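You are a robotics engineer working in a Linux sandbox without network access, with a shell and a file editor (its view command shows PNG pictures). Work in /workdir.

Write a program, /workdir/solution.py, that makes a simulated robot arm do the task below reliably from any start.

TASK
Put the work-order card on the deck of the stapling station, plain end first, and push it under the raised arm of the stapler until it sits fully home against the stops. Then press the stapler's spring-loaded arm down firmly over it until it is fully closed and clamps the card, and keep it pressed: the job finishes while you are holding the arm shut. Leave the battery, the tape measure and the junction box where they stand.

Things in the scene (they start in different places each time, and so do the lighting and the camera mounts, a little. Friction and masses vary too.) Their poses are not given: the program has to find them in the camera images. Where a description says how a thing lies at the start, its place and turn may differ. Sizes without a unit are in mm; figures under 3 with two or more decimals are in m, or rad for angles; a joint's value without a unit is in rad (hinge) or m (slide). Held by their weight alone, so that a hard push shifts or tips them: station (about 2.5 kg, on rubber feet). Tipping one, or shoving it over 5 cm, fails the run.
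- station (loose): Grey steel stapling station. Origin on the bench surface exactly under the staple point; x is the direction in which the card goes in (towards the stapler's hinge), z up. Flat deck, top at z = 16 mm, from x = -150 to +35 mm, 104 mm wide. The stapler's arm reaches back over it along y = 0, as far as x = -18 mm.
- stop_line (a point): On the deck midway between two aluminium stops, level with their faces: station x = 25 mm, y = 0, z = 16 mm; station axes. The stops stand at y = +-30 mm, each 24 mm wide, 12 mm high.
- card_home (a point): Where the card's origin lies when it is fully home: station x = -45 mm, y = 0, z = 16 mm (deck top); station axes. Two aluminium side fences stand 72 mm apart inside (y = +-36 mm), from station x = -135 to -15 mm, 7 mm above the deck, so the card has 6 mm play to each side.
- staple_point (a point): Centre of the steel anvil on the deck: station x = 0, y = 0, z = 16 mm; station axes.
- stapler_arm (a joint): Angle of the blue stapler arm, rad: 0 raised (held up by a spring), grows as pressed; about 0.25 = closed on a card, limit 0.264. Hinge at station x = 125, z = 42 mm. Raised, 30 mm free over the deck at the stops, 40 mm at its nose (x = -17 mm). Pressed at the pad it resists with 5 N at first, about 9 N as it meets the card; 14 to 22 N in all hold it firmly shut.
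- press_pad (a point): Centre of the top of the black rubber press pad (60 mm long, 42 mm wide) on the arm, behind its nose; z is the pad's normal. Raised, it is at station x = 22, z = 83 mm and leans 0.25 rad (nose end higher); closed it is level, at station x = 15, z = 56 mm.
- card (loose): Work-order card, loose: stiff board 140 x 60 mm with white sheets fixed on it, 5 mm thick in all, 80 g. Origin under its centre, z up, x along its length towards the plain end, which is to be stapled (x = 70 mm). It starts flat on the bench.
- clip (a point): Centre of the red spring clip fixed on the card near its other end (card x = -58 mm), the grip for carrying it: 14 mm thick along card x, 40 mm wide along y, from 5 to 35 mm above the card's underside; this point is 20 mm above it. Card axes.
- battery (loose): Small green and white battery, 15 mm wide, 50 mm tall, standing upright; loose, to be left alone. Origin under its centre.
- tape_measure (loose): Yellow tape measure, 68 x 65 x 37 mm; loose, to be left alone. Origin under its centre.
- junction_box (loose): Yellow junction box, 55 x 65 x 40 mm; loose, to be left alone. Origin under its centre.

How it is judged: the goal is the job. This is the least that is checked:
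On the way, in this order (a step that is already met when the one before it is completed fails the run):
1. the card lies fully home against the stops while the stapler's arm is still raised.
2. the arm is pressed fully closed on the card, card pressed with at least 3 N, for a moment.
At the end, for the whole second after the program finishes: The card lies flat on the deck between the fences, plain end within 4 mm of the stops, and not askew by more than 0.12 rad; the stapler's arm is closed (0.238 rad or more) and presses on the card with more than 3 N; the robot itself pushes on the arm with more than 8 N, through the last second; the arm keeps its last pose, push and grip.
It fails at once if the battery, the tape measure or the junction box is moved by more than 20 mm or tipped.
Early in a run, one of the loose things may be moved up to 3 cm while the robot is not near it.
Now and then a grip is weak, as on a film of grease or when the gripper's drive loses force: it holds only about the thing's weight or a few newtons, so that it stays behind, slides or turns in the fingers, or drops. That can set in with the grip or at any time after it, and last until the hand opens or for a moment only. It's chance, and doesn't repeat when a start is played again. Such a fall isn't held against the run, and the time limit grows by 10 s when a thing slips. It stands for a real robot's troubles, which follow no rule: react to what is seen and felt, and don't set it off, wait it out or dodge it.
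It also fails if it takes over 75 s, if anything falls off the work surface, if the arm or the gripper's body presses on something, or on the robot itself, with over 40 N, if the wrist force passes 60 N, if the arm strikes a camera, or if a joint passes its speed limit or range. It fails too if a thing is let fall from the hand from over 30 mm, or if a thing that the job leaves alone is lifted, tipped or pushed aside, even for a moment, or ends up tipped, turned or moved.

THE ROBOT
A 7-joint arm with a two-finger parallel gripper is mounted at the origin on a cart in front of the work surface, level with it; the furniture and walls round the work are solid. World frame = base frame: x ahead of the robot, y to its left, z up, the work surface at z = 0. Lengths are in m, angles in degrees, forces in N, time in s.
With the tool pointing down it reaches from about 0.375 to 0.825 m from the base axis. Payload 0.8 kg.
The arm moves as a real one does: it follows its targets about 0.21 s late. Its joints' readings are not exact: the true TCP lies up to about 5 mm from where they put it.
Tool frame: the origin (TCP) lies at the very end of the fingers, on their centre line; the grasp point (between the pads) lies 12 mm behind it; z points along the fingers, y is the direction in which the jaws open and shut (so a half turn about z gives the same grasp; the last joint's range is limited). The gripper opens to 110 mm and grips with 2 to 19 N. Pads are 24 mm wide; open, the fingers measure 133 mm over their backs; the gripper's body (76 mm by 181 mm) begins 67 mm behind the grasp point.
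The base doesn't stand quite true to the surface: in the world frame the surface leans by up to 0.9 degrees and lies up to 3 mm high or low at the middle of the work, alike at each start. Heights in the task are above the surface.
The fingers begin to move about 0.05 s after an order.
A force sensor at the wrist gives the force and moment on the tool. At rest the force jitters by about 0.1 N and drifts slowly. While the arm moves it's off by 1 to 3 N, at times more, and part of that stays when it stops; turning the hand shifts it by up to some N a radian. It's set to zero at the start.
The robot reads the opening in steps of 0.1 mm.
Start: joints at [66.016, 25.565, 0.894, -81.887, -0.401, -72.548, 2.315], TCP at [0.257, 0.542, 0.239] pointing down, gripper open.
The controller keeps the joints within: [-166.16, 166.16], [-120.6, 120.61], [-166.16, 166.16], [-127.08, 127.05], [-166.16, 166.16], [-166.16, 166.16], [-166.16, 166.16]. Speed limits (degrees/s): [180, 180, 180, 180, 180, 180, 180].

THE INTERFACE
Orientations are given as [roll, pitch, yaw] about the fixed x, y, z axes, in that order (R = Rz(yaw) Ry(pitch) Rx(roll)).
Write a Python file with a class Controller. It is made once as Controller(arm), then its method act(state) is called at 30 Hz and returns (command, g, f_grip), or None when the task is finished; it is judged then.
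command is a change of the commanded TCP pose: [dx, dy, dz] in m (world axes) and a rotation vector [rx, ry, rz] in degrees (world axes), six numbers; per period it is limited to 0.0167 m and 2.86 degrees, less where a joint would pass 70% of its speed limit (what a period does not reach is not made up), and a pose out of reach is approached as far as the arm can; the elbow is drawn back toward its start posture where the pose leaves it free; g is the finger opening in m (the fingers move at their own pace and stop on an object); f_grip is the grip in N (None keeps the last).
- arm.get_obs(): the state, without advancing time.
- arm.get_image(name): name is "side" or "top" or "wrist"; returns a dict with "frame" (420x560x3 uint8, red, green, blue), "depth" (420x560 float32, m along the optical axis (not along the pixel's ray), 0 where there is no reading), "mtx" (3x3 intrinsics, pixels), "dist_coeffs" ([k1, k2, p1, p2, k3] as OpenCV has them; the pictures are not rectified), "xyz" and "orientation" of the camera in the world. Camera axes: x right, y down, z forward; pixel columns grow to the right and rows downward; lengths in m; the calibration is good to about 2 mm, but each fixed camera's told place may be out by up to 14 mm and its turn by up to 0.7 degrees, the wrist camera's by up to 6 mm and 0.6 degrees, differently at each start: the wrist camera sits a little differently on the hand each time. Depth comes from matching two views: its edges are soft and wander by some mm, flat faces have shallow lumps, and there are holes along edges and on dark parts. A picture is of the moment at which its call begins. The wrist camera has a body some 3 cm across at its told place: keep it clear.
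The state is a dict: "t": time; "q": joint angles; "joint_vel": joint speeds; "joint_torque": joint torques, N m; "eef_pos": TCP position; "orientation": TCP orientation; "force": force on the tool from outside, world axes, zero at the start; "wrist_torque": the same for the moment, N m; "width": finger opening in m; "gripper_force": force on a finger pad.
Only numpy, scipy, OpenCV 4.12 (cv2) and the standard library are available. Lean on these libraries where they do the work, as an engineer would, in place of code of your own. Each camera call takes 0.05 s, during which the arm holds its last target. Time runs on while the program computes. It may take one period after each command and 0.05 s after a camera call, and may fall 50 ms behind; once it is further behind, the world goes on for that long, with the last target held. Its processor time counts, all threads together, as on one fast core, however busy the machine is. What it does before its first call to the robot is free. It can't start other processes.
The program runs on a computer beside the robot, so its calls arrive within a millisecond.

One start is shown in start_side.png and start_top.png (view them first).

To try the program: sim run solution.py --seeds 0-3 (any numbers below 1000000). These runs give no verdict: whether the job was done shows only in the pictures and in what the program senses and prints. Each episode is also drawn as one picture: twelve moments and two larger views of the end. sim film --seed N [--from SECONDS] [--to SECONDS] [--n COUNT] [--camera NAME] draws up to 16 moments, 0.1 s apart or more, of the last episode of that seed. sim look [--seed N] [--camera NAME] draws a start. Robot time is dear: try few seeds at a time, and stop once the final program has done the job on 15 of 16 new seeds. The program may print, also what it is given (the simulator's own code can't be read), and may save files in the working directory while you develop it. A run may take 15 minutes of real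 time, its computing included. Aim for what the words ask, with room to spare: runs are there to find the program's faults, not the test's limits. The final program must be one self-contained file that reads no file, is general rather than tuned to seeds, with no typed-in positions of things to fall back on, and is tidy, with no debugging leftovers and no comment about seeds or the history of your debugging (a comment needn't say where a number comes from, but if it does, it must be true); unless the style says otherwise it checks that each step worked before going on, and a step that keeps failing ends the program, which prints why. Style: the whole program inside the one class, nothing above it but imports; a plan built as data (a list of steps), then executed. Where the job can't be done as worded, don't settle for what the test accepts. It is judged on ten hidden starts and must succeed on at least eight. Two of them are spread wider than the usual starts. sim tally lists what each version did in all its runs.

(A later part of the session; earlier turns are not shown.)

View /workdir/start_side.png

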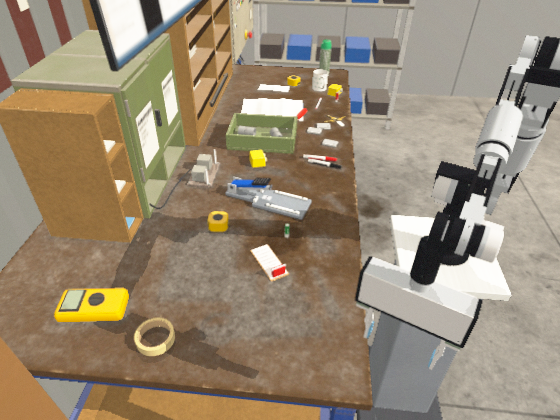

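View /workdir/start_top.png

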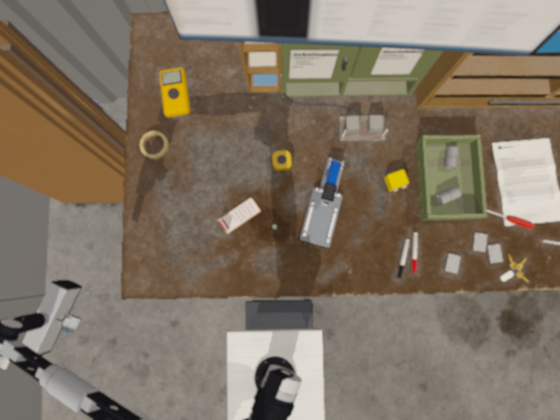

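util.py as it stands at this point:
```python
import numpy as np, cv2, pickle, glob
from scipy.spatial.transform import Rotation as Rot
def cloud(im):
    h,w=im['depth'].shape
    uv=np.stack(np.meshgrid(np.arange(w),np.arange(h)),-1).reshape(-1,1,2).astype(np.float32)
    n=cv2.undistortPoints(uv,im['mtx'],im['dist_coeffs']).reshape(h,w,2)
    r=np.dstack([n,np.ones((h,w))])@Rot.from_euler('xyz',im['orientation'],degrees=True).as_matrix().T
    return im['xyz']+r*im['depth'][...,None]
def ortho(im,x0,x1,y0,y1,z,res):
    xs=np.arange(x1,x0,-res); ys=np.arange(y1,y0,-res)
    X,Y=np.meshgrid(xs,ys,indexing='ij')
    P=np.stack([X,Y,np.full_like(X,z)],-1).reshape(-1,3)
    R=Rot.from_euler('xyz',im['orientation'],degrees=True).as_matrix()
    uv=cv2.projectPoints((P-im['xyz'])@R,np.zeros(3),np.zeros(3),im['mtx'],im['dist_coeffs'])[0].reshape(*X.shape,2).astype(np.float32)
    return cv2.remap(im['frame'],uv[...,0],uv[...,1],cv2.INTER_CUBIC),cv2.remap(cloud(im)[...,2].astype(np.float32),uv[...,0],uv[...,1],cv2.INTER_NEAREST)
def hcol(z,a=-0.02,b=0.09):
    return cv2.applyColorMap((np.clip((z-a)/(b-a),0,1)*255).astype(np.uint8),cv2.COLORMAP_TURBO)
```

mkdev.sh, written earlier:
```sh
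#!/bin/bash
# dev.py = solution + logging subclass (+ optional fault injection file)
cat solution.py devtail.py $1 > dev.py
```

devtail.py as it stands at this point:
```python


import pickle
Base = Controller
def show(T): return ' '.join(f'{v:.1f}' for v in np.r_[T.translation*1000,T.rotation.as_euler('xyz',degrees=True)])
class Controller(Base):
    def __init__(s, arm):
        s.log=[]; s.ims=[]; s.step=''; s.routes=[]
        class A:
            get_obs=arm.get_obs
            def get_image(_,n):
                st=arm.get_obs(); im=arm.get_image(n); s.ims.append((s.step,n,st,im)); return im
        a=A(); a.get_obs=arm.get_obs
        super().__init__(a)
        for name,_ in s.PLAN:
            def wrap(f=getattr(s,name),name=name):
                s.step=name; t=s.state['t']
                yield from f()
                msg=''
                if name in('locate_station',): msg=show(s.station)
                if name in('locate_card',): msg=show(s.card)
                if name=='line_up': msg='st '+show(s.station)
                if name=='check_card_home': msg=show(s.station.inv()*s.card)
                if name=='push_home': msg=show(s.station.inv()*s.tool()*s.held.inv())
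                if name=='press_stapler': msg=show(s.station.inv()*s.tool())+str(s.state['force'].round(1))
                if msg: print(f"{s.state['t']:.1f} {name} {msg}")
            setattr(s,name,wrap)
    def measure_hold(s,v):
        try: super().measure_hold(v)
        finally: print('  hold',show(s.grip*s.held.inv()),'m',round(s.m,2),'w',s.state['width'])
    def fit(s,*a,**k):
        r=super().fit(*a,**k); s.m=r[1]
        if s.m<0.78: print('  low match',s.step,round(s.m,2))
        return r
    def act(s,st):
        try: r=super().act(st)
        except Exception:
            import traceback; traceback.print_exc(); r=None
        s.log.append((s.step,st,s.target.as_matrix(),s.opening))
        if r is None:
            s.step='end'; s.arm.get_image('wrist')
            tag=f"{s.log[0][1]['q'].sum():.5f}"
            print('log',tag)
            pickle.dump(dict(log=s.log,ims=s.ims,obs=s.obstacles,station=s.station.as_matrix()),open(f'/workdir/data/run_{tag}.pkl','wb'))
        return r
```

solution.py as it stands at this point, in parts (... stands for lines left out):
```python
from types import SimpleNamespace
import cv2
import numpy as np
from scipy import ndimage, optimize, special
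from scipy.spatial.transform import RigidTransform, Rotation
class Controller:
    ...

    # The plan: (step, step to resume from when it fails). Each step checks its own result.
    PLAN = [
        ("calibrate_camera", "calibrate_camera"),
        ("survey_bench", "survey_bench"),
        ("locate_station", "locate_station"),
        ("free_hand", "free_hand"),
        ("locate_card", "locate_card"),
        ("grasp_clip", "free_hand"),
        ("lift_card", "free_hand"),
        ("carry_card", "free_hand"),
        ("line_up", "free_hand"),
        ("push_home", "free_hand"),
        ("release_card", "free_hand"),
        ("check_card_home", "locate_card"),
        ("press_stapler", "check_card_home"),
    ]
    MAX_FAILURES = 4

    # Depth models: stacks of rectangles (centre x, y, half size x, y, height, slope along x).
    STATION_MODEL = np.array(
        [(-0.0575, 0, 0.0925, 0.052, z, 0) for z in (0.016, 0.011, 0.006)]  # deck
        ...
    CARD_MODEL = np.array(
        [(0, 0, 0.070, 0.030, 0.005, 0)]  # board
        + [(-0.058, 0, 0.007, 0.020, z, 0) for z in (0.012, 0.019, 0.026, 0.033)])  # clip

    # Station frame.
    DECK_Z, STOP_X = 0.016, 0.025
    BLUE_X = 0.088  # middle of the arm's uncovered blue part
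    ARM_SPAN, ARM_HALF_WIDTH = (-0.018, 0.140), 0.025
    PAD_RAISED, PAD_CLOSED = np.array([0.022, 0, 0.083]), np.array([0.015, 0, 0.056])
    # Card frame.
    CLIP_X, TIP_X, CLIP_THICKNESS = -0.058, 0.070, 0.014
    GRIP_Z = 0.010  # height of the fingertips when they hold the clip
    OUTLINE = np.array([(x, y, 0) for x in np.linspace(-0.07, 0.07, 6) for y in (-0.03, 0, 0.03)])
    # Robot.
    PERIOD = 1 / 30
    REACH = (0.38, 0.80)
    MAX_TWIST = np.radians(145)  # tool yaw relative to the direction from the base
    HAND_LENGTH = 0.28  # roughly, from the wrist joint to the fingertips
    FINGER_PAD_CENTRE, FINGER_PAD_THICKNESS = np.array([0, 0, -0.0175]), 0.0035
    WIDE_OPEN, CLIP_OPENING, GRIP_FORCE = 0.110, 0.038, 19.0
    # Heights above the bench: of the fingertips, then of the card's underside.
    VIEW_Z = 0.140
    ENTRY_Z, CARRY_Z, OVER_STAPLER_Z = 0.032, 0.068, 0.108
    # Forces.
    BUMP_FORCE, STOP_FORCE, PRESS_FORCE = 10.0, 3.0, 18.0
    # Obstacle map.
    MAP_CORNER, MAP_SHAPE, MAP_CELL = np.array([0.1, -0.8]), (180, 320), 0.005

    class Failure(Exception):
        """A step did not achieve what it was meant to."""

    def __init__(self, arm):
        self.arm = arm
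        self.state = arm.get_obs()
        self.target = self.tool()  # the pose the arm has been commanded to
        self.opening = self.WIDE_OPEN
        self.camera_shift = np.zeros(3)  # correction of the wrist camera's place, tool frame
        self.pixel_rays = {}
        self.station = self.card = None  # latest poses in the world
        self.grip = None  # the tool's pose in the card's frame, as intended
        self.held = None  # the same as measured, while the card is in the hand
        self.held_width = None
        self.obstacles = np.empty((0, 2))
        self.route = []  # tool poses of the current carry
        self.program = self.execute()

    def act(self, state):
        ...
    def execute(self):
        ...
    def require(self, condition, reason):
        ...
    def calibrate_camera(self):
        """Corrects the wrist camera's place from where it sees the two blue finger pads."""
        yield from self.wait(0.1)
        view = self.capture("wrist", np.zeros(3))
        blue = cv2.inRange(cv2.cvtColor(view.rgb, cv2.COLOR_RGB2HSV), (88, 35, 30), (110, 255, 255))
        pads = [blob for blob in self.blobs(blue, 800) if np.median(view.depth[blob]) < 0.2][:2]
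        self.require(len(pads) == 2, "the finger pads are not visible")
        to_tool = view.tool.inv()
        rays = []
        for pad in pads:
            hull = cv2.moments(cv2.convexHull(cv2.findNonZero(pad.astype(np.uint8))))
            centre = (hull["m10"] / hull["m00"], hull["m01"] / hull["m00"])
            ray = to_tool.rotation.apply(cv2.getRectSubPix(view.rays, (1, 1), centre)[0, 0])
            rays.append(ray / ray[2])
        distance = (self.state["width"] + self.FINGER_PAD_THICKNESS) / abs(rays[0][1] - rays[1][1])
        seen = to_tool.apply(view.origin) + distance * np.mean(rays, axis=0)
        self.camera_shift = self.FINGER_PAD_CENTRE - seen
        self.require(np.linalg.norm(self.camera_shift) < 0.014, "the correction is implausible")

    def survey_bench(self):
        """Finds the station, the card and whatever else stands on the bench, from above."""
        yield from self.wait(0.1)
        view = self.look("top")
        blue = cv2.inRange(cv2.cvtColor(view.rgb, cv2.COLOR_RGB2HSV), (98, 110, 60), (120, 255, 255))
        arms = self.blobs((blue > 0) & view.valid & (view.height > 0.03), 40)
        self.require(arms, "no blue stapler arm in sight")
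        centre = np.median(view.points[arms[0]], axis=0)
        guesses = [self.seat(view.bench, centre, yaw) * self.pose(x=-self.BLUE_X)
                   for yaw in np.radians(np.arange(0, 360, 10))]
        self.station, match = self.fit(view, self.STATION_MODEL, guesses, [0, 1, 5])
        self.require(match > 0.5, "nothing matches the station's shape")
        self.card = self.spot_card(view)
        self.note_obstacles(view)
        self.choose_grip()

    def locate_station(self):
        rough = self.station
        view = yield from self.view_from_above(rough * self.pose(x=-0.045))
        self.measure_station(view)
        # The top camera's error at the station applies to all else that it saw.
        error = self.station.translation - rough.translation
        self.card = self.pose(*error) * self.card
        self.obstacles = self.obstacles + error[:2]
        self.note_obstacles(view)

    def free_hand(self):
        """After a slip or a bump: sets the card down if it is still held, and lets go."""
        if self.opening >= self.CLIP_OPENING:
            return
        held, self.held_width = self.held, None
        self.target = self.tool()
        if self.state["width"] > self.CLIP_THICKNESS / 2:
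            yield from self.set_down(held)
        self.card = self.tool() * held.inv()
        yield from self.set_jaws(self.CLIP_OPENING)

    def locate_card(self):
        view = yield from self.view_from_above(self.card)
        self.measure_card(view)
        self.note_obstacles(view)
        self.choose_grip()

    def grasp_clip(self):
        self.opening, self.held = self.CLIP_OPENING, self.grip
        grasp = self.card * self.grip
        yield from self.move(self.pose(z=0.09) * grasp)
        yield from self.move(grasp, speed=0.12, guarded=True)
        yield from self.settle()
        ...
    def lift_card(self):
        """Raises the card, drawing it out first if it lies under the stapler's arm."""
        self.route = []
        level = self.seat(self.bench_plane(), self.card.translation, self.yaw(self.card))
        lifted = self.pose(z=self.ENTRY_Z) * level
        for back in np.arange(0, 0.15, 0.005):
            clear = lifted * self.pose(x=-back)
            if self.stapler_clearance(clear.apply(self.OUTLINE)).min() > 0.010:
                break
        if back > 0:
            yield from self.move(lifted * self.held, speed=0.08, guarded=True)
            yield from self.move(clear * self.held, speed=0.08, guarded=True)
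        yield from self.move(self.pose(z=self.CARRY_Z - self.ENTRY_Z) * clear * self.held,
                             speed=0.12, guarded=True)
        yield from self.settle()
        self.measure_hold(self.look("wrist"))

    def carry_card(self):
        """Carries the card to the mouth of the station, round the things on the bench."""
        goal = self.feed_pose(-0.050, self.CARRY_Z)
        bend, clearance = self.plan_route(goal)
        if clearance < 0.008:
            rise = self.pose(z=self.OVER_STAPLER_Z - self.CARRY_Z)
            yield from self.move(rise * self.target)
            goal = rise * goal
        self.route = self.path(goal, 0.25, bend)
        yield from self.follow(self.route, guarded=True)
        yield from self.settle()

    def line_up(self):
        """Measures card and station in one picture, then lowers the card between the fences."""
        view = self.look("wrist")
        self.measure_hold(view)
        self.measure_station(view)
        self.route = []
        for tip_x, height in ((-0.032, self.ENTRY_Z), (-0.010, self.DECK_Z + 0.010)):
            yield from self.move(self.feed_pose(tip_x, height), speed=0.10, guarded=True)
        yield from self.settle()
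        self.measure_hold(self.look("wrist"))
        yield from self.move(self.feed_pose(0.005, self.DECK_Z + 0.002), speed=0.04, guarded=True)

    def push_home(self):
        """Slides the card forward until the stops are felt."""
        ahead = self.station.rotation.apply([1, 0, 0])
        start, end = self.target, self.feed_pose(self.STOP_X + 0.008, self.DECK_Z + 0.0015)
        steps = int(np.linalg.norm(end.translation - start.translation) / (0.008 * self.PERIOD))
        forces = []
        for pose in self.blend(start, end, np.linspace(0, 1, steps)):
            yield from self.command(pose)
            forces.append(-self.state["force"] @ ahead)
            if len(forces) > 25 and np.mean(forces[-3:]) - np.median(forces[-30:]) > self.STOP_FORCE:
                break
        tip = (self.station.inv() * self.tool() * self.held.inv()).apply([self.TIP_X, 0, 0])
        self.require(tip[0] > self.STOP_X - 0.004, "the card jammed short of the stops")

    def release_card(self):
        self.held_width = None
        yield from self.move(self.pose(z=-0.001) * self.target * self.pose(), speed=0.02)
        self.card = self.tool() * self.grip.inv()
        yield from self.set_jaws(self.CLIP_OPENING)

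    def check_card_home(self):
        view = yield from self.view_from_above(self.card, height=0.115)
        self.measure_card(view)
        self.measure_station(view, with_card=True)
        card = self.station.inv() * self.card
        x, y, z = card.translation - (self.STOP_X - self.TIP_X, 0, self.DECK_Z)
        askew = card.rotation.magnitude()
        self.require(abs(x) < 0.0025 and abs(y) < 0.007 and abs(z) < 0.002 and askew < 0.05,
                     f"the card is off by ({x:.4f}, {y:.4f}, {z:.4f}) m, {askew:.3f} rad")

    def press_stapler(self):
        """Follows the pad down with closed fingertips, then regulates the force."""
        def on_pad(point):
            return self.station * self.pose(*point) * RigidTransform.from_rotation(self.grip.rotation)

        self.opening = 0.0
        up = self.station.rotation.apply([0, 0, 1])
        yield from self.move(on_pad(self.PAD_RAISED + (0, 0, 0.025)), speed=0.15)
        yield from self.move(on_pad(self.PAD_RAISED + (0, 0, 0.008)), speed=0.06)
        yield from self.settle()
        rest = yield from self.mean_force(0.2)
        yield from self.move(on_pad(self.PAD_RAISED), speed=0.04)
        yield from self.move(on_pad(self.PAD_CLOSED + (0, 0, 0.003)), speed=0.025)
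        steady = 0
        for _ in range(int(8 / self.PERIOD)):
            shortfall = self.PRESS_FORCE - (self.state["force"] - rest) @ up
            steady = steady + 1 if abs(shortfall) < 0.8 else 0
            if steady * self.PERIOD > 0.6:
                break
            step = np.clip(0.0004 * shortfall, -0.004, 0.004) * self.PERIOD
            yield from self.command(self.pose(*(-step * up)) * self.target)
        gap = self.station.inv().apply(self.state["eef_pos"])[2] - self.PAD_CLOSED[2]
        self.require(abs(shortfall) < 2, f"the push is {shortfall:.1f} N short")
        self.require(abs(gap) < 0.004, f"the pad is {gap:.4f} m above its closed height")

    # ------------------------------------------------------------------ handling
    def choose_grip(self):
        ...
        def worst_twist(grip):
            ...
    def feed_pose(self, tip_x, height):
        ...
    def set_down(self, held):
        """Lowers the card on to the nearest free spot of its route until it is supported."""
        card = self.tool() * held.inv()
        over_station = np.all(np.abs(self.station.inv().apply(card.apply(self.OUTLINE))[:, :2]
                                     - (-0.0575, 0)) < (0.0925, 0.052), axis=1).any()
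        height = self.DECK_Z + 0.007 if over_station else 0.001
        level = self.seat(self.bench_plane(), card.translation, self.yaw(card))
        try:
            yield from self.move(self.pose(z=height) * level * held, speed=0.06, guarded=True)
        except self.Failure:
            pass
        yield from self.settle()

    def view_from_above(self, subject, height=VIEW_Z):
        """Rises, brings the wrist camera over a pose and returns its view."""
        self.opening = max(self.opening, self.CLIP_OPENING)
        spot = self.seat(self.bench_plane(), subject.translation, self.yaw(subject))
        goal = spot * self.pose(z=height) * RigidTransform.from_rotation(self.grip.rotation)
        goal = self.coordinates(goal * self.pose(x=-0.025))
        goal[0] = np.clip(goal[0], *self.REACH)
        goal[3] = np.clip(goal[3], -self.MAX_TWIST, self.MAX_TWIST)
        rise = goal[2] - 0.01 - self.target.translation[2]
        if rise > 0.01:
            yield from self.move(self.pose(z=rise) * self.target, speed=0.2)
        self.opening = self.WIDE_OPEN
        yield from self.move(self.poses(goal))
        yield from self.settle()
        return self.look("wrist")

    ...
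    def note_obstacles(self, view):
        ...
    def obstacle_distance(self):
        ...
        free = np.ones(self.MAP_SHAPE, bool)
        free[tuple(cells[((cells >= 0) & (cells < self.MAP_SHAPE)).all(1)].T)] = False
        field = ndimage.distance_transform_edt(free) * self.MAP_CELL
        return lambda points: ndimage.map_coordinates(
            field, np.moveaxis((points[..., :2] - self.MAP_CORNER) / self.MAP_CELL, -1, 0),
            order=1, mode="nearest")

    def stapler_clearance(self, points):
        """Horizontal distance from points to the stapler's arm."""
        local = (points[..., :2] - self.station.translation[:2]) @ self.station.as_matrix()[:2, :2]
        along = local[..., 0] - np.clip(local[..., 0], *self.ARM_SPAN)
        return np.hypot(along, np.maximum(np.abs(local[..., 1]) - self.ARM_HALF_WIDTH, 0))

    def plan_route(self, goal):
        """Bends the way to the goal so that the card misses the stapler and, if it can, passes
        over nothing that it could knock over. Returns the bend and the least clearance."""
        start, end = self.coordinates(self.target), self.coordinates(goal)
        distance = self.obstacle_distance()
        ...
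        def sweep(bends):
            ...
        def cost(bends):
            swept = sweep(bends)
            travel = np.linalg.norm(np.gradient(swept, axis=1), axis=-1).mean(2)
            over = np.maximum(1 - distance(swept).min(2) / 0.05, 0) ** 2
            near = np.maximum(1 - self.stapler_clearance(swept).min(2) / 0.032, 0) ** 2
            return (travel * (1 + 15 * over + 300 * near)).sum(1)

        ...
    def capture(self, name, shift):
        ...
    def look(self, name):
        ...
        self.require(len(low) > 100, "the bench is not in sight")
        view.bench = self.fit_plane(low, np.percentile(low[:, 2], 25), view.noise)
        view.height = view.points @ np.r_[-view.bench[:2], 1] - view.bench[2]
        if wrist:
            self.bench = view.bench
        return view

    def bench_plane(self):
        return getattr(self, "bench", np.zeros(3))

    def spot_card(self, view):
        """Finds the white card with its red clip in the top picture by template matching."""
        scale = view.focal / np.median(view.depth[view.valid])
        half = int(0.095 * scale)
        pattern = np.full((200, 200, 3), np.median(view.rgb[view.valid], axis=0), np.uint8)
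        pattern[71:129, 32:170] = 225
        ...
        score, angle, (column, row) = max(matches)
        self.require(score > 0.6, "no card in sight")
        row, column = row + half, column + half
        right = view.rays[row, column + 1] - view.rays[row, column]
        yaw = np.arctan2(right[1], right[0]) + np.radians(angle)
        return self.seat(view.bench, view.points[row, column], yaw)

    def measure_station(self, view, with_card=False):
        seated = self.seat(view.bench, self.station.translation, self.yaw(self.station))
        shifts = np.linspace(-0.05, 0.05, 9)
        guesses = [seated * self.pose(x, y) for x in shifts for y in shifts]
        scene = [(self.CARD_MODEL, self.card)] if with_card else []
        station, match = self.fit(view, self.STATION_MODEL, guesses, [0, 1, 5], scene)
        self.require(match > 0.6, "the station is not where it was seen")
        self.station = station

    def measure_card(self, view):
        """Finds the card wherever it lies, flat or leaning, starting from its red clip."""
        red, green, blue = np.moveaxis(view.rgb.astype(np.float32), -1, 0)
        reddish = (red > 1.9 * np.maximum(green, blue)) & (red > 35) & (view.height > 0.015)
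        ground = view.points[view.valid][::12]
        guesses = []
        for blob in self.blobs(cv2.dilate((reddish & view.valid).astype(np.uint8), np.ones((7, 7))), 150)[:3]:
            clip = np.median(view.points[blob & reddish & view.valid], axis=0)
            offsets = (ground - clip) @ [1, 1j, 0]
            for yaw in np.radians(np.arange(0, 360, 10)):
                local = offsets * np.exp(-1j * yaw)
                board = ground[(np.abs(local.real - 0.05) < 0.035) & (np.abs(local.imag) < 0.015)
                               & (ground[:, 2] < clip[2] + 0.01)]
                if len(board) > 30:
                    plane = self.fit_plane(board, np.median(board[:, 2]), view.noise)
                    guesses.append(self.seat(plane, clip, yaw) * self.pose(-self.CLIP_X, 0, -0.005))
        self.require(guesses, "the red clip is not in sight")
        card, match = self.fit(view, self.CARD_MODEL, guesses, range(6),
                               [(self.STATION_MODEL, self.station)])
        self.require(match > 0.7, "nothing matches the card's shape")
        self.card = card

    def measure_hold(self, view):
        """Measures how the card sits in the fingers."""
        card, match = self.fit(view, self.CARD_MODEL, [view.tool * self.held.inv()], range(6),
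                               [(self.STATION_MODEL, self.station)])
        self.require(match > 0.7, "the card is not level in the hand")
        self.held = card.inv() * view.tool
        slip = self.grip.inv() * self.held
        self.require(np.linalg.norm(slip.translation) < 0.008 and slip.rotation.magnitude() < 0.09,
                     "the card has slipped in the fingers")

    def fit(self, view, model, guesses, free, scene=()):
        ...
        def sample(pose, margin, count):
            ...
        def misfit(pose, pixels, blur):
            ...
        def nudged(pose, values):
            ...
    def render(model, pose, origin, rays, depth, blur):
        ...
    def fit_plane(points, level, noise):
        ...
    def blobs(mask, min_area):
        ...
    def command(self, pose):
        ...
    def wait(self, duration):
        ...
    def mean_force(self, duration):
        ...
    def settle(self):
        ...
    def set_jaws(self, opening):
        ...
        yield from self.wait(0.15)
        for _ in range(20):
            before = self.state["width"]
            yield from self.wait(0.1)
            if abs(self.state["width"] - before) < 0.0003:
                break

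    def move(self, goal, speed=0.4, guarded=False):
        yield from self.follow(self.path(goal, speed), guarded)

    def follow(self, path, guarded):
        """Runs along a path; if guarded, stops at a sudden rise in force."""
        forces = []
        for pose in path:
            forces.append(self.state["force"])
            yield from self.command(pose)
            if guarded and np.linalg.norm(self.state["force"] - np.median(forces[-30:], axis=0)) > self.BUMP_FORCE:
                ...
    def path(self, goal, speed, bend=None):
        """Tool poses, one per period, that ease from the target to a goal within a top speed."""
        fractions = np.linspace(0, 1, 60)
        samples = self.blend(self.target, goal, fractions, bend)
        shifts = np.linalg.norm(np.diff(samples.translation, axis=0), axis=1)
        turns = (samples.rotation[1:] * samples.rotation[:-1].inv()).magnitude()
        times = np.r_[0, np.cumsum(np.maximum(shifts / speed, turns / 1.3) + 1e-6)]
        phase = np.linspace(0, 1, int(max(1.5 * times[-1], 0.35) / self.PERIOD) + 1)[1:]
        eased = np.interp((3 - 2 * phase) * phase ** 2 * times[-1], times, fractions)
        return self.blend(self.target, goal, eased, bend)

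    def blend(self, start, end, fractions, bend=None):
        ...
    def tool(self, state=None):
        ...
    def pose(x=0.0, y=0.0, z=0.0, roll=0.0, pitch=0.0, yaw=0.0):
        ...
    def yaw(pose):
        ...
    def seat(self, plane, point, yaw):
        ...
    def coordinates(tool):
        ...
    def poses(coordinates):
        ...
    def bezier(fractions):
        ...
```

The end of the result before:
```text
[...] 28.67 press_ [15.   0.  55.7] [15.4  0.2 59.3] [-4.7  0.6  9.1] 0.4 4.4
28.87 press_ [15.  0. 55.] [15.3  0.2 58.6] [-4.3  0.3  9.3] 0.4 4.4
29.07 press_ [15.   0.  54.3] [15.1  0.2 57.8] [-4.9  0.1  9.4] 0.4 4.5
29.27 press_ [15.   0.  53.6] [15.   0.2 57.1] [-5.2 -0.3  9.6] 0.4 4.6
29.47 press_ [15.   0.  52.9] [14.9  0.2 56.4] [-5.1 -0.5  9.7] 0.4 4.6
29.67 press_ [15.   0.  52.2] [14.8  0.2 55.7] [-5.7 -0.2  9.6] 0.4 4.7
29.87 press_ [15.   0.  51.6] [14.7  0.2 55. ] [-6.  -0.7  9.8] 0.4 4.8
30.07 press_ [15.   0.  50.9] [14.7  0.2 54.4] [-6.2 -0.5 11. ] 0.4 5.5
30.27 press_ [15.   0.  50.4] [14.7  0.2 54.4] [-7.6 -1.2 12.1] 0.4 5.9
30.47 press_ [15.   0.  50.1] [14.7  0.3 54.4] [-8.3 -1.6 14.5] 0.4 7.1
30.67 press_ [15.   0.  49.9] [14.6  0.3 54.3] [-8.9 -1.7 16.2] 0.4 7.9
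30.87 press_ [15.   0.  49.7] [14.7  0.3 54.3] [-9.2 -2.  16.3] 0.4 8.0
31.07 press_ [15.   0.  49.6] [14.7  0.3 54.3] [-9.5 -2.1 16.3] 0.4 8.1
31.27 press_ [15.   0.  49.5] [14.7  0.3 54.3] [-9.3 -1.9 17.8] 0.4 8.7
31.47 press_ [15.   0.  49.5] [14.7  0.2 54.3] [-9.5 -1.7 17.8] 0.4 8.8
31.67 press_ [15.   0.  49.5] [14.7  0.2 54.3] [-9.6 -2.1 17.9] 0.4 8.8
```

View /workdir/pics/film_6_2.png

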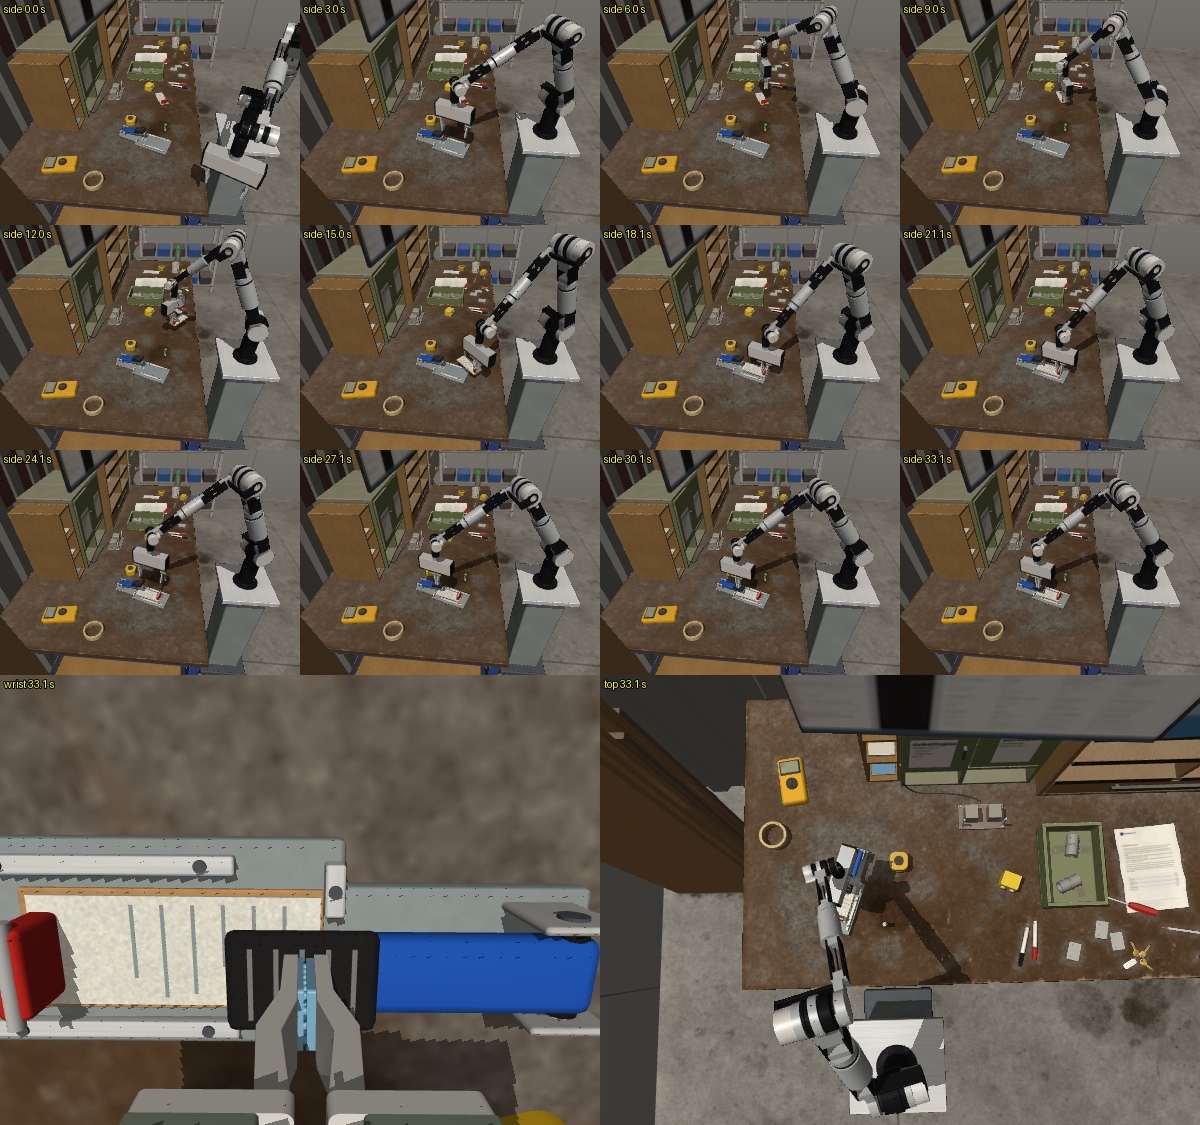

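```bash
cd /workdir; python3 - <<'E'
import re
s=open('solution.py').read()
def rep(a,b):
    global s
    assert s.count(a)==1,(s.count(a),a)
    s=s.replace(a,b)
def body(name,new):
    global s
    m=re.search(r'    def '+name+r'\(.*?(?=\n    def |\n    @|\n    # ---)',s,re.S); assert m,name
    s=s[:m.start()]+new.strip('\n')+'\n'+s[m.end():]
rep('("locate_card", "locate_card")','("locate_card", "survey_bench")')
rep("""        self.opening = self.WIDE_OPEN
        self.camera_shift""","""        self.parked = self.target  # out of the top camera's way
        self.opening = self.WIDE_OPEN
        self.camera_shift""")
rep("""        self.station = self.card = None""","""        self.bench = np.zeros(3)  # the bench's plane as the wrist camera last saw it
        self.station = self.card = None""")
rep("""    def bench_plane(self):
        return getattr(self, "bench", np.zeros(3))

""","")
s=s.replace("self.bench_plane()","self.bench")
rep("self.route = []  # tool poses of the current carry","self.route = None  # tool poses of the carry, while it is under way")
rep("""        yield from self.wait(0.1)
        view = self.look("top")
""","""        if self.target is not self.parked:
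            yield from self.move(self.parked)
        yield from self.wait(0.1)
        view = self.look("top")
        self.obstacles = np.empty((0, 2))
""")
body('free_hand','''
    def free_hand(self):
        """After a slip or a bump: sets the card down if it is still held, and lets go."""
        if self.opening >= self.CLIP_OPENING:
            return
        self.held_width = None
        self.card = self.tool() * self.held.inv()
        yield from self.wait(0.3)
        if self.route is not None:
            yield from self.while_pinching(self.way_to_free_spot())
            self.route = None
        card = self.tool() * self.held.inv()
        on_deck = self.deck_clearance(card.apply(self.OUTLINE)).min() == 0
        resting = self.pose(z=self.DECK_Z * on_deck) * self.seat(self.bench, card.translation, self.yaw(card))
        yield from self.while_pinching(self.path(resting * self.grip, speed=0.08))
        yield from self.wait(0.3)
        yield from self.set_jaws(self.CLIP_OPENING)
''')
body('set_down','''
    def way_to_free_spot(self):
        """The way along the route to the nearest place where the card can be laid down."""
        outlines = np.array([(pose * self.held.inv()).apply(self.OUTLINE) for pose in self.route])
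        free = ((self.obstacle_distance()(outlines).min(1) > 0.02)
                & (self.deck_clearance(outlines).min(1) > 0.01)
                & (self.stapler_clearance(outlines).min(1) > 0.02))
        free[[0, -1]] = True  # where it was picked up, and the station's deck
        here = np.linalg.norm(self.route.translation - self.target.translation, axis=1).argmin()
        spots = np.flatnonzero(free)
        spot = spots[np.abs(spots - here).argmin()]
        return self.route[np.linspace(here, spot, abs(spot - here) + 1).astype(int)]

    def while_pinching(self, path):
        """Follows a path until it ends, the card meets something or the jaws are empty."""
        def empty():
            if self.state["width"] < self.CLIP_THICKNESS / 2:
                return True
            self.card = self.tool() * self.held.inv()
            return False

        if not empty():
            yield from self.follow(path, self.TOUCH_FORCE, until=empty)
''')
rep('''        self.route = []
        level = self.seat(self.bench, self.card.translation, self.yaw(self.card))
        lifted = self.pose(z=self.ENTRY_Z) * level
''','''        level = self.seat(self.bench, self.card.translation, self.yaw(self.card))
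        height = max(self.ENTRY_Z, self.card.translation[2] - level.translation[2])
        lifted = self.pose(z=height) * level
''')
rep('''            yield from self.move(lifted * self.held, speed=0.08, guarded=True)
            yield from self.move(clear * self.held, speed=0.08, guarded=True)
        yield from self.move(self.pose(z=self.CARRY_Z - self.ENTRY_Z) * clear * self.held,
                             speed=0.12, guarded=True)
''','''            for pose in (lifted * self.pose(x=-0.005), clear):
                yield from self.move(pose * self.held, speed=0.08, guarded=True)
        raised = self.pose(z=self.CARRY_Z - height) * clear
        yield from self.move(raised * self.held, speed=0.12, guarded=True)
''')
rep('''        self.route = self.path(goal, 0.25, bend)
        yield from self.follow(self.route, guarded=True)
''','''        self.route = self.path(goal, 0.25, bend)
        clear = yield from self.follow(self.route, self.BUMP_FORCE)
        self.require(clear, "the card bumped into something")
        self.route = None
''')
rep('''        self.measure_station(view)
        self.route = []
''','''        self.measure_station(view)
''')
rep('''        self.require(tip[0] > self.STOP_X - 0.004, "the card jammed short of the stops")
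''','''        yield from self.move(self.feed_pose(tip[0] + 0.0005, self.DECK_Z), speed=0.02)
        self.require(tip[0] > self.STOP_X - 0.004, "the card jammed short of the stops")
''')
body('release_card','''
    def release_card(self):
        self.held_width = None
        yield from self.wait(0.3)
        self.card = self.tool() * self.held.inv()
        yield from self.set_jaws(self.CLIP_OPENING)
        self.require(self.state["width"] > self.CLIP_THICKNESS + 0.01, "the jaws did not open")
''')
rep("self.measure_station(view, with_card=True)","self.measure_station(view)")
rep("def measure_station(self, view, with_card=False):","def measure_station(self, view):")
rep('''        scene = [(self.CARD_MODEL, self.card)] if with_card else []
        station, match = self.fit(view, self.STATION_MODEL, guesses, [0, 1, 5], scene)
        self.require(match > 0.6''','''        station, match = self.fit(view, self.STATION_MODEL, guesses, [0, 1, 5],
                                  [(self.CARD_MODEL, self.card)])
        self.require(match > 0.45''')
rep('''        self.held = card.inv() * view.tool
''','''        self.card, self.held = card, card.inv() * view.tool
''')
s=s.replace("match > 0.7","match > 0.55")
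a=s.index("        self.opening = 0.0\n        up ="); b=s.index("        gap = self.station")
s=s[:a]+'''        self.opening = 0.0
        yield from self.move(on_pad(self.PAD_RAISED + (0, 0, 0.025)), speed=0.15)
        yield from self.move(on_pad(self.PAD_RAISED + (0, 0, 0.006)), speed=0.06)
        yield from self.settle()
        wanted = (yield from self.mean_force(0.2)) + self.station.rotation.apply([0, 0, self.PRESS_FORCE])
        yield from self.move(on_pad(self.PAD_RAISED), speed=0.04)
        yield from self.follow(self.path(on_pad(self.PAD_CLOSED), speed=0.025), self.PRESS_FORCE)
        steady = 0
        for _ in range(int(10 / self.PERIOD)):
            excess = self.state["force"] - wanted
            steady = steady + 1 if abs(excess[2]) < 1.2 else 0
            if steady * self.PERIOD > 1.0:
                break
            velocity = np.clip(self.ADMITTANCE * excess, -0.003, 0.003)
            yield from self.command(self.pose(*(velocity * self.PERIOD)) * self.target)
'''+s[b:]
rep('''abs(shortfall) < 2, f"the push is {shortfall:.1f} N short")''','''abs(excess[2]) < 3, f"the push is off by {excess[2]:.1f} N")''')
rep('''abs(gap) < 0.004''','''-0.008 < gap < 0.003''')
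rep('''    BUMP_FORCE, STOP_FORCE, PRESS_FORCE = 10.0, 3.0, 18.0
''','''    STOP_FORCE, TOUCH_FORCE, BUMP_FORCE, PRESS_FORCE = 3.0, 6.0, 10.0, 17.5
    ADMITTANCE = 0.0003  # m/s per N of force error while pressing
''')
rep('''    def stapler_clearance(self, points):
        """Horizontal distance from points to the stapler's arm."""
        local = (points[..., :2] - self.station.translation[:2]) @ self.station.as_matrix()[:2, :2]
        along = local[..., 0] - np.clip(local[..., 0], *self.ARM_SPAN)
        return np.hypot(along, np.maximum(np.abs(local[..., 1]) - self.ARM_HALF_WIDTH, 0))
''','''    def clearance(self, points, area):
        """Horizontal distance from points to a rectangular area of the station."""
        local = (points[..., :2] - self.station.translation[:2]) @ self.station.as_matrix()[:2, :2]
        return np.linalg.norm(local - np.clip(local, *area), axis=-1)
''')
s=re.sub(r'self\.stapler_clearance\((.*?)\)\.min',r'self.clearance(\1, self.STAPLER_AREA).min',s)
s=re.sub(r'self\.deck_clearance\((.*?)\)\.min',r'self.clearance(\1, self.DECK_AREA).min',s)
rep('''    ARM_SPAN, ARM_HALF_WIDTH = (-0.018, 0.140), 0.025
''','''    DECK_AREA = ((-0.150, -0.052), (0.035, 0.052))
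    STAPLER_AREA = ((-0.018, -0.025), (0.150, 0.025))
''')
rep('''            return (travel * (1 + 15 * over + 300 * near)).sum(1)
''','''            by_base = np.linalg.norm(swept, axis=-1).min(2) < self.REACH[0] - 0.06
            return (travel * (1 + 15 * (over + by_base) + 300 * near)).sum(1)
''')
body('move','''
    def move(self, goal, speed=0.4, guarded=False):
        clear = yield from self.follow(self.path(goal, speed), self.BUMP_FORCE if guarded else np.inf)
        self.require(clear, "the hand bumped into something")
''')
body('follow','''
    def follow(self, path, force_limit, until=lambda: False):
        """Runs along a path. At a sudden rise in force, takes back the commands that the arm
        has not caught up with and returns False."""
        sent, forces = [], []
        for pose in path:
            sent.append(self.target)
            forces.append(self.state["force"])
            yield from self.command(pose)
            if np.linalg.norm(self.state["force"] - np.median(forces[-30:], axis=0)) > force_limit:
                for earlier in reversed(sent[-self.LAG_PERIODS:]):
                    yield from self.command(earlier)
                return False
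            if until():
                break
        return True
''')
rep("    PERIOD = 1 / 30\n","    PERIOD, LAG_PERIODS = 1 / 30, 7\n")
rep('''        return self.blend(self.target, goal, eased, bend)''','''        return self.blend(self.target, goal, eased, bend)''')
rep('''        if self.target is not self.parked:
            yield from self.move(self.parked)
        yield from self.wait(0.1)
''','''        yield from self.move(self.parked)
''')
open('solution.py','w').write(s)
d=open('devtail.py').read()
d=d.replace("        s.log.append(","        if r is None and getattr(s,'extra',0)<30:\n            s.extra=getattr(s,'extra',0)+1; s.step='after'; r=(np.zeros(6),s.opening,None)\n            if s.extra==30: print('after',st['force'].round(1))\n        s.log.append(")
open('devtail.py','w').write(d)
E
cat > plot.py <<'E'
import sys,pickle,numpy as np,cv2
from util import *
out=[]
for tag in sys.argv[1:]:
    d=pickle.load(open(f'data/run_{tag}.pkl','rb')); top=[i for i in d['ims'] if i[1]=='top'][0][3]
    res=0.002; c,_=ortho(top,0.2,0.9,-0.55,0.55,0.0,res); c=c[...,::-1].copy()
    px=lambda p:np.int32(np.c_[(0.55-p[:,1])/res,(0.9-p[:,0])/res])
    for u,v in px(d['obs']): cv2.circle(c,(int(u),int(v)),0,(255,0,255))
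    L=[l for l in d['log'] if l[0]=='carry_card']
    T0=L[0][2]; sgn=1 if (T0[:3,1]@T0[:3,3])>0 else -1; sgn=1 if L[-1][2][:3,1]@d['station'][:3,0]>0 else -1
    for l in L[::8]:
        T=l[2]; q=np.array([[a,sgn*b,0,1] for a,b in((-.03,-.012),(.03,-.012),(.03,.128),(-.03,.128))])@T.T
        cv2.polylines(c,[px(q)],True,(0,255,0))
    out.append(c)
while len(out)%3: out.append(out[0]*0)
cv2.imwrite('m.png',np.vstack([np.hstack(out[i:i+3]) for i in range(0,len(out),3)]))
E
./mkdev.sh; sim run dev.py --seeds 10-14 | tee o.txt; python3 plot.py $(grep ' log ' o.txt | awk '{print $2}') -60.03852
```

View /workdir/m.png

```text
seed 10: ran (37.53 s, 2.02 s of it while the program computed)
  peaks (forces smoothed over 0.04 s; joint_speed as a share of its limit): {'wrist_N': 23.2, 'joint_speed': 0.48}
  printed:
    5.0 locate_station 579.7 238.7 0.0 0.1 -0.2 -16.4
    7.8 locate_card 557.3 -295.2 -1.7 -0.0 0.2 33.0
      hold 0.4 -0.6 -0.7 -0.4 -0.4 0.1 m 0.8 w 0.013872
      hold 1.1 -0.5 -0.7 0.1 -0.4 -0.3 m 0.82 w 0.013872
      hold 0.6 -0.1 -0.8 -0.2 -0.4 -0.1 m 0.94 w 0.013872
    20.6 line_up st 579.1 240.6 1.6 0.2 -0.1 -16.2
    23.8 push_home -44.9 0.9 17.1 -0.2 0.3 0.1
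      low match check_card_home 0.74
    26.0 check_card_home -45.9 4.8 16.3 -0.5 -0.0 1.9
    35.2 press_stapler 14.6 0.1 54.6 -179.6 0.2 -90.2[ 1.4 -0.5 17.4]
    35.2 s: done, the stapler is held shut on the card.
    after [ 1.4 -0.3 17.1]
    log -60.04168
seed 11: ran (41.23 s, 2.69 s of it while the program computed)
  peaks (forces smoothed over 0.04 s; joint_speed as a share of its limit): {'wrist_N': 23.76, 'joint_speed': 0.39}
  printed:
    4.1 locate_station 523.1 107.8 0.7 0.1 -0.3 -22.0
    6.2 locate_card 602.1 -265.2 -2.4 0.3 -0.2 -33.0
    9.3 s: lift_card failed: the hand bumped into something
    12.4 locate_card 603.6 -267.4 -2.6 -0.0 0.1 -33.2
      hold 0.2 0.5 0.0 0.1 -0.6 -0.2 m 0.8 w 0.013872
      hold 0.3 0.2 0.1 0.3 -0.6 -0.1 m 0.81 w 0.013872
      hold 1.0 -0.2 -0.1 0.3 -0.5 0.2 m 0.94 w 0.013872
    24.4 line_up st 520.9 108.9 1.8 0.2 -0.2 -21.9
    27.7 push_home -44.4 0.4 17.0 -0.0 0.3 0.1
      low match check_card_home 0.73
    29.9 check_card_home -46.0 -0.1 16.1 0.5 0.1 -1.1
    38.9 press_stapler 14.4 0.3 54.4 179.7 -0.3 89.8[-1.5  0.8 17.6]
    38.9 s: done, the stapler is held shut on the card.
    after [-1.3  1.  17.4]
    log -60.04469
seed 12: ran (34.9 s, 1.98 s of it while the program computed)
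  peaks (forces smoothed over 0.04 s; joint_speed as a share of its limit): {'wrist_N': 23.12, 'joint_speed': 0.36}
  printed:
    4.7 locate_station 522.1 -164.5 0.1 -0.1 0.4 -14.9
    7.3 locate_card 638.8 343.4 0.3 0.0 0.9 -37.6
      hold 0.2 0.1 -2.0 0.6 -0.2 0.2 m 0.79 w 0.013872
      hold 1.5 0.1 -1.9 0.7 -0.2 0.2 m 0.8 w 0.013872
      hold 1.0 -0.3 -2.1 0.6 -0.1 0.3 m 0.94 w 0.013872
    17.8 line_up st 521.4 -166.2 0.1 -0.1 0.4 -15.0
    21.1 push_home -44.7 0.3 16.9 0.1 0.3 0.0
      low match check_card_home 0.72
    23.3 check_card_home -45.6 -2.0 16.3 0.1 0.4 -0.7
    32.5 press_stapler 14.8 0.4 54.1 179.6 0.0 90.0[-1.4  0.3 16.9]
    32.5 s: done, the stapler is held shut on the card.
    after [-1.4  0.1 17. ]
    log -60.03791
seed 13: ran (36.64 s, 1.96 s of it while the program computed)
  peaks (forces smoothed over 0.04 s; joint_speed as a share of its limit): {'wrist_N': 23.28, 'joint_speed': 0.47}
  printed:
    5.1 locate_station 493.4 -264.5 0.3 0.2 -0.1 -11.1
    7.6 locate_card 515.5 262.7 1.0 0.4 0.3 -29.4
      hold 0.0 -0.8 -0.9 0.6 -0.4 0.4 m 0.8 w 0.013872
      hold 0.9 -0.5 -0.8 0.8 -0.4 0.0 m 0.81 w 0.013872
      hold 0.5 -1.2 -1.1 0.6 -0.4 0.2 m 0.93 w 0.013872
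    19.4 line_up st 491.8 -266.4 1.5 0.2 -0.1 -11.4
    22.7 push_home -45.1 0.3 17.1 0.1 0.3 -0.0
      low match check_card_home 0.72
    24.9 check_card_home -46.0 -2.5 16.2 0.6 0.3 -1.3
    34.3 press_stapler 14.5 0.1 53.6 179.7 0.1 89.9[-0.4  0.9 17.2]
    34.3 s: done, the stapler is held shut on the card.
    after [-0.4  0.7 17.4]
    log -60.04168
seed 14: ran (40.31 s, 2.77 s of it while the program computed)
  peaks (forces smoothed over 0.04 s; joint_speed as a share of its limit): {'wrist_N': 24.36, 'joint_speed': 0.52}
  printed:
    5.1 locate_station 530.4 -132.4 1.4 -0.2 -0.1 16.0
    6.7 locate_card 512.1 114.9 1.3 -0.2 0.1 30.2
    9.6 s: lift_card failed: the hand bumped into something
    12.8 locate_card 514.2 115.9 1.2 0.1 0.0 30.2
      hold 0.0 -1.2 -1.2 -0.5 -0.3 -0.1 m 0.81 w 0.013872
      hold 0.3 -1.3 -1.2 -0.7 -0.3 -0.1 m 0.8 w 0.013872
      hold 0.5 -0.7 -1.3 -0.7 -0.3 -0.3 m 0.93 w 0.013872
    23.3 line_up st 514.6 -128.4 1.5 -0.2 -0.0 16.1
    26.6 push_home -44.8 -0.1 17.1 0.1 0.3 -0.1
      low match check_card_home 0.72
    28.8 check_card_home -46.0 -0.6 16.1 -0.6 0.3 0.9
    38.0 press_stapler 14.4 0.3 53.0 -179.7 -0.3 -90.0[-1.   1.2 16.9]
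    38.0 s: done, the stapler is held shut on the card.
    after [-0.7  1.2 17.2]
    log -60.04230
seed 10 drawn, picture: /workdir/pics/film_11_10.png
seed 11 drawn, picture: /workdir/pics/film_11_11.png
seed 12 drawn, picture: /workdir/pics/film_11_12.png
seed 13 drawn, picture: /workdir/pics/film_11_13.png
seed 14 drawn, picture: /workdir/pics/film_11_14.png
5 run
```

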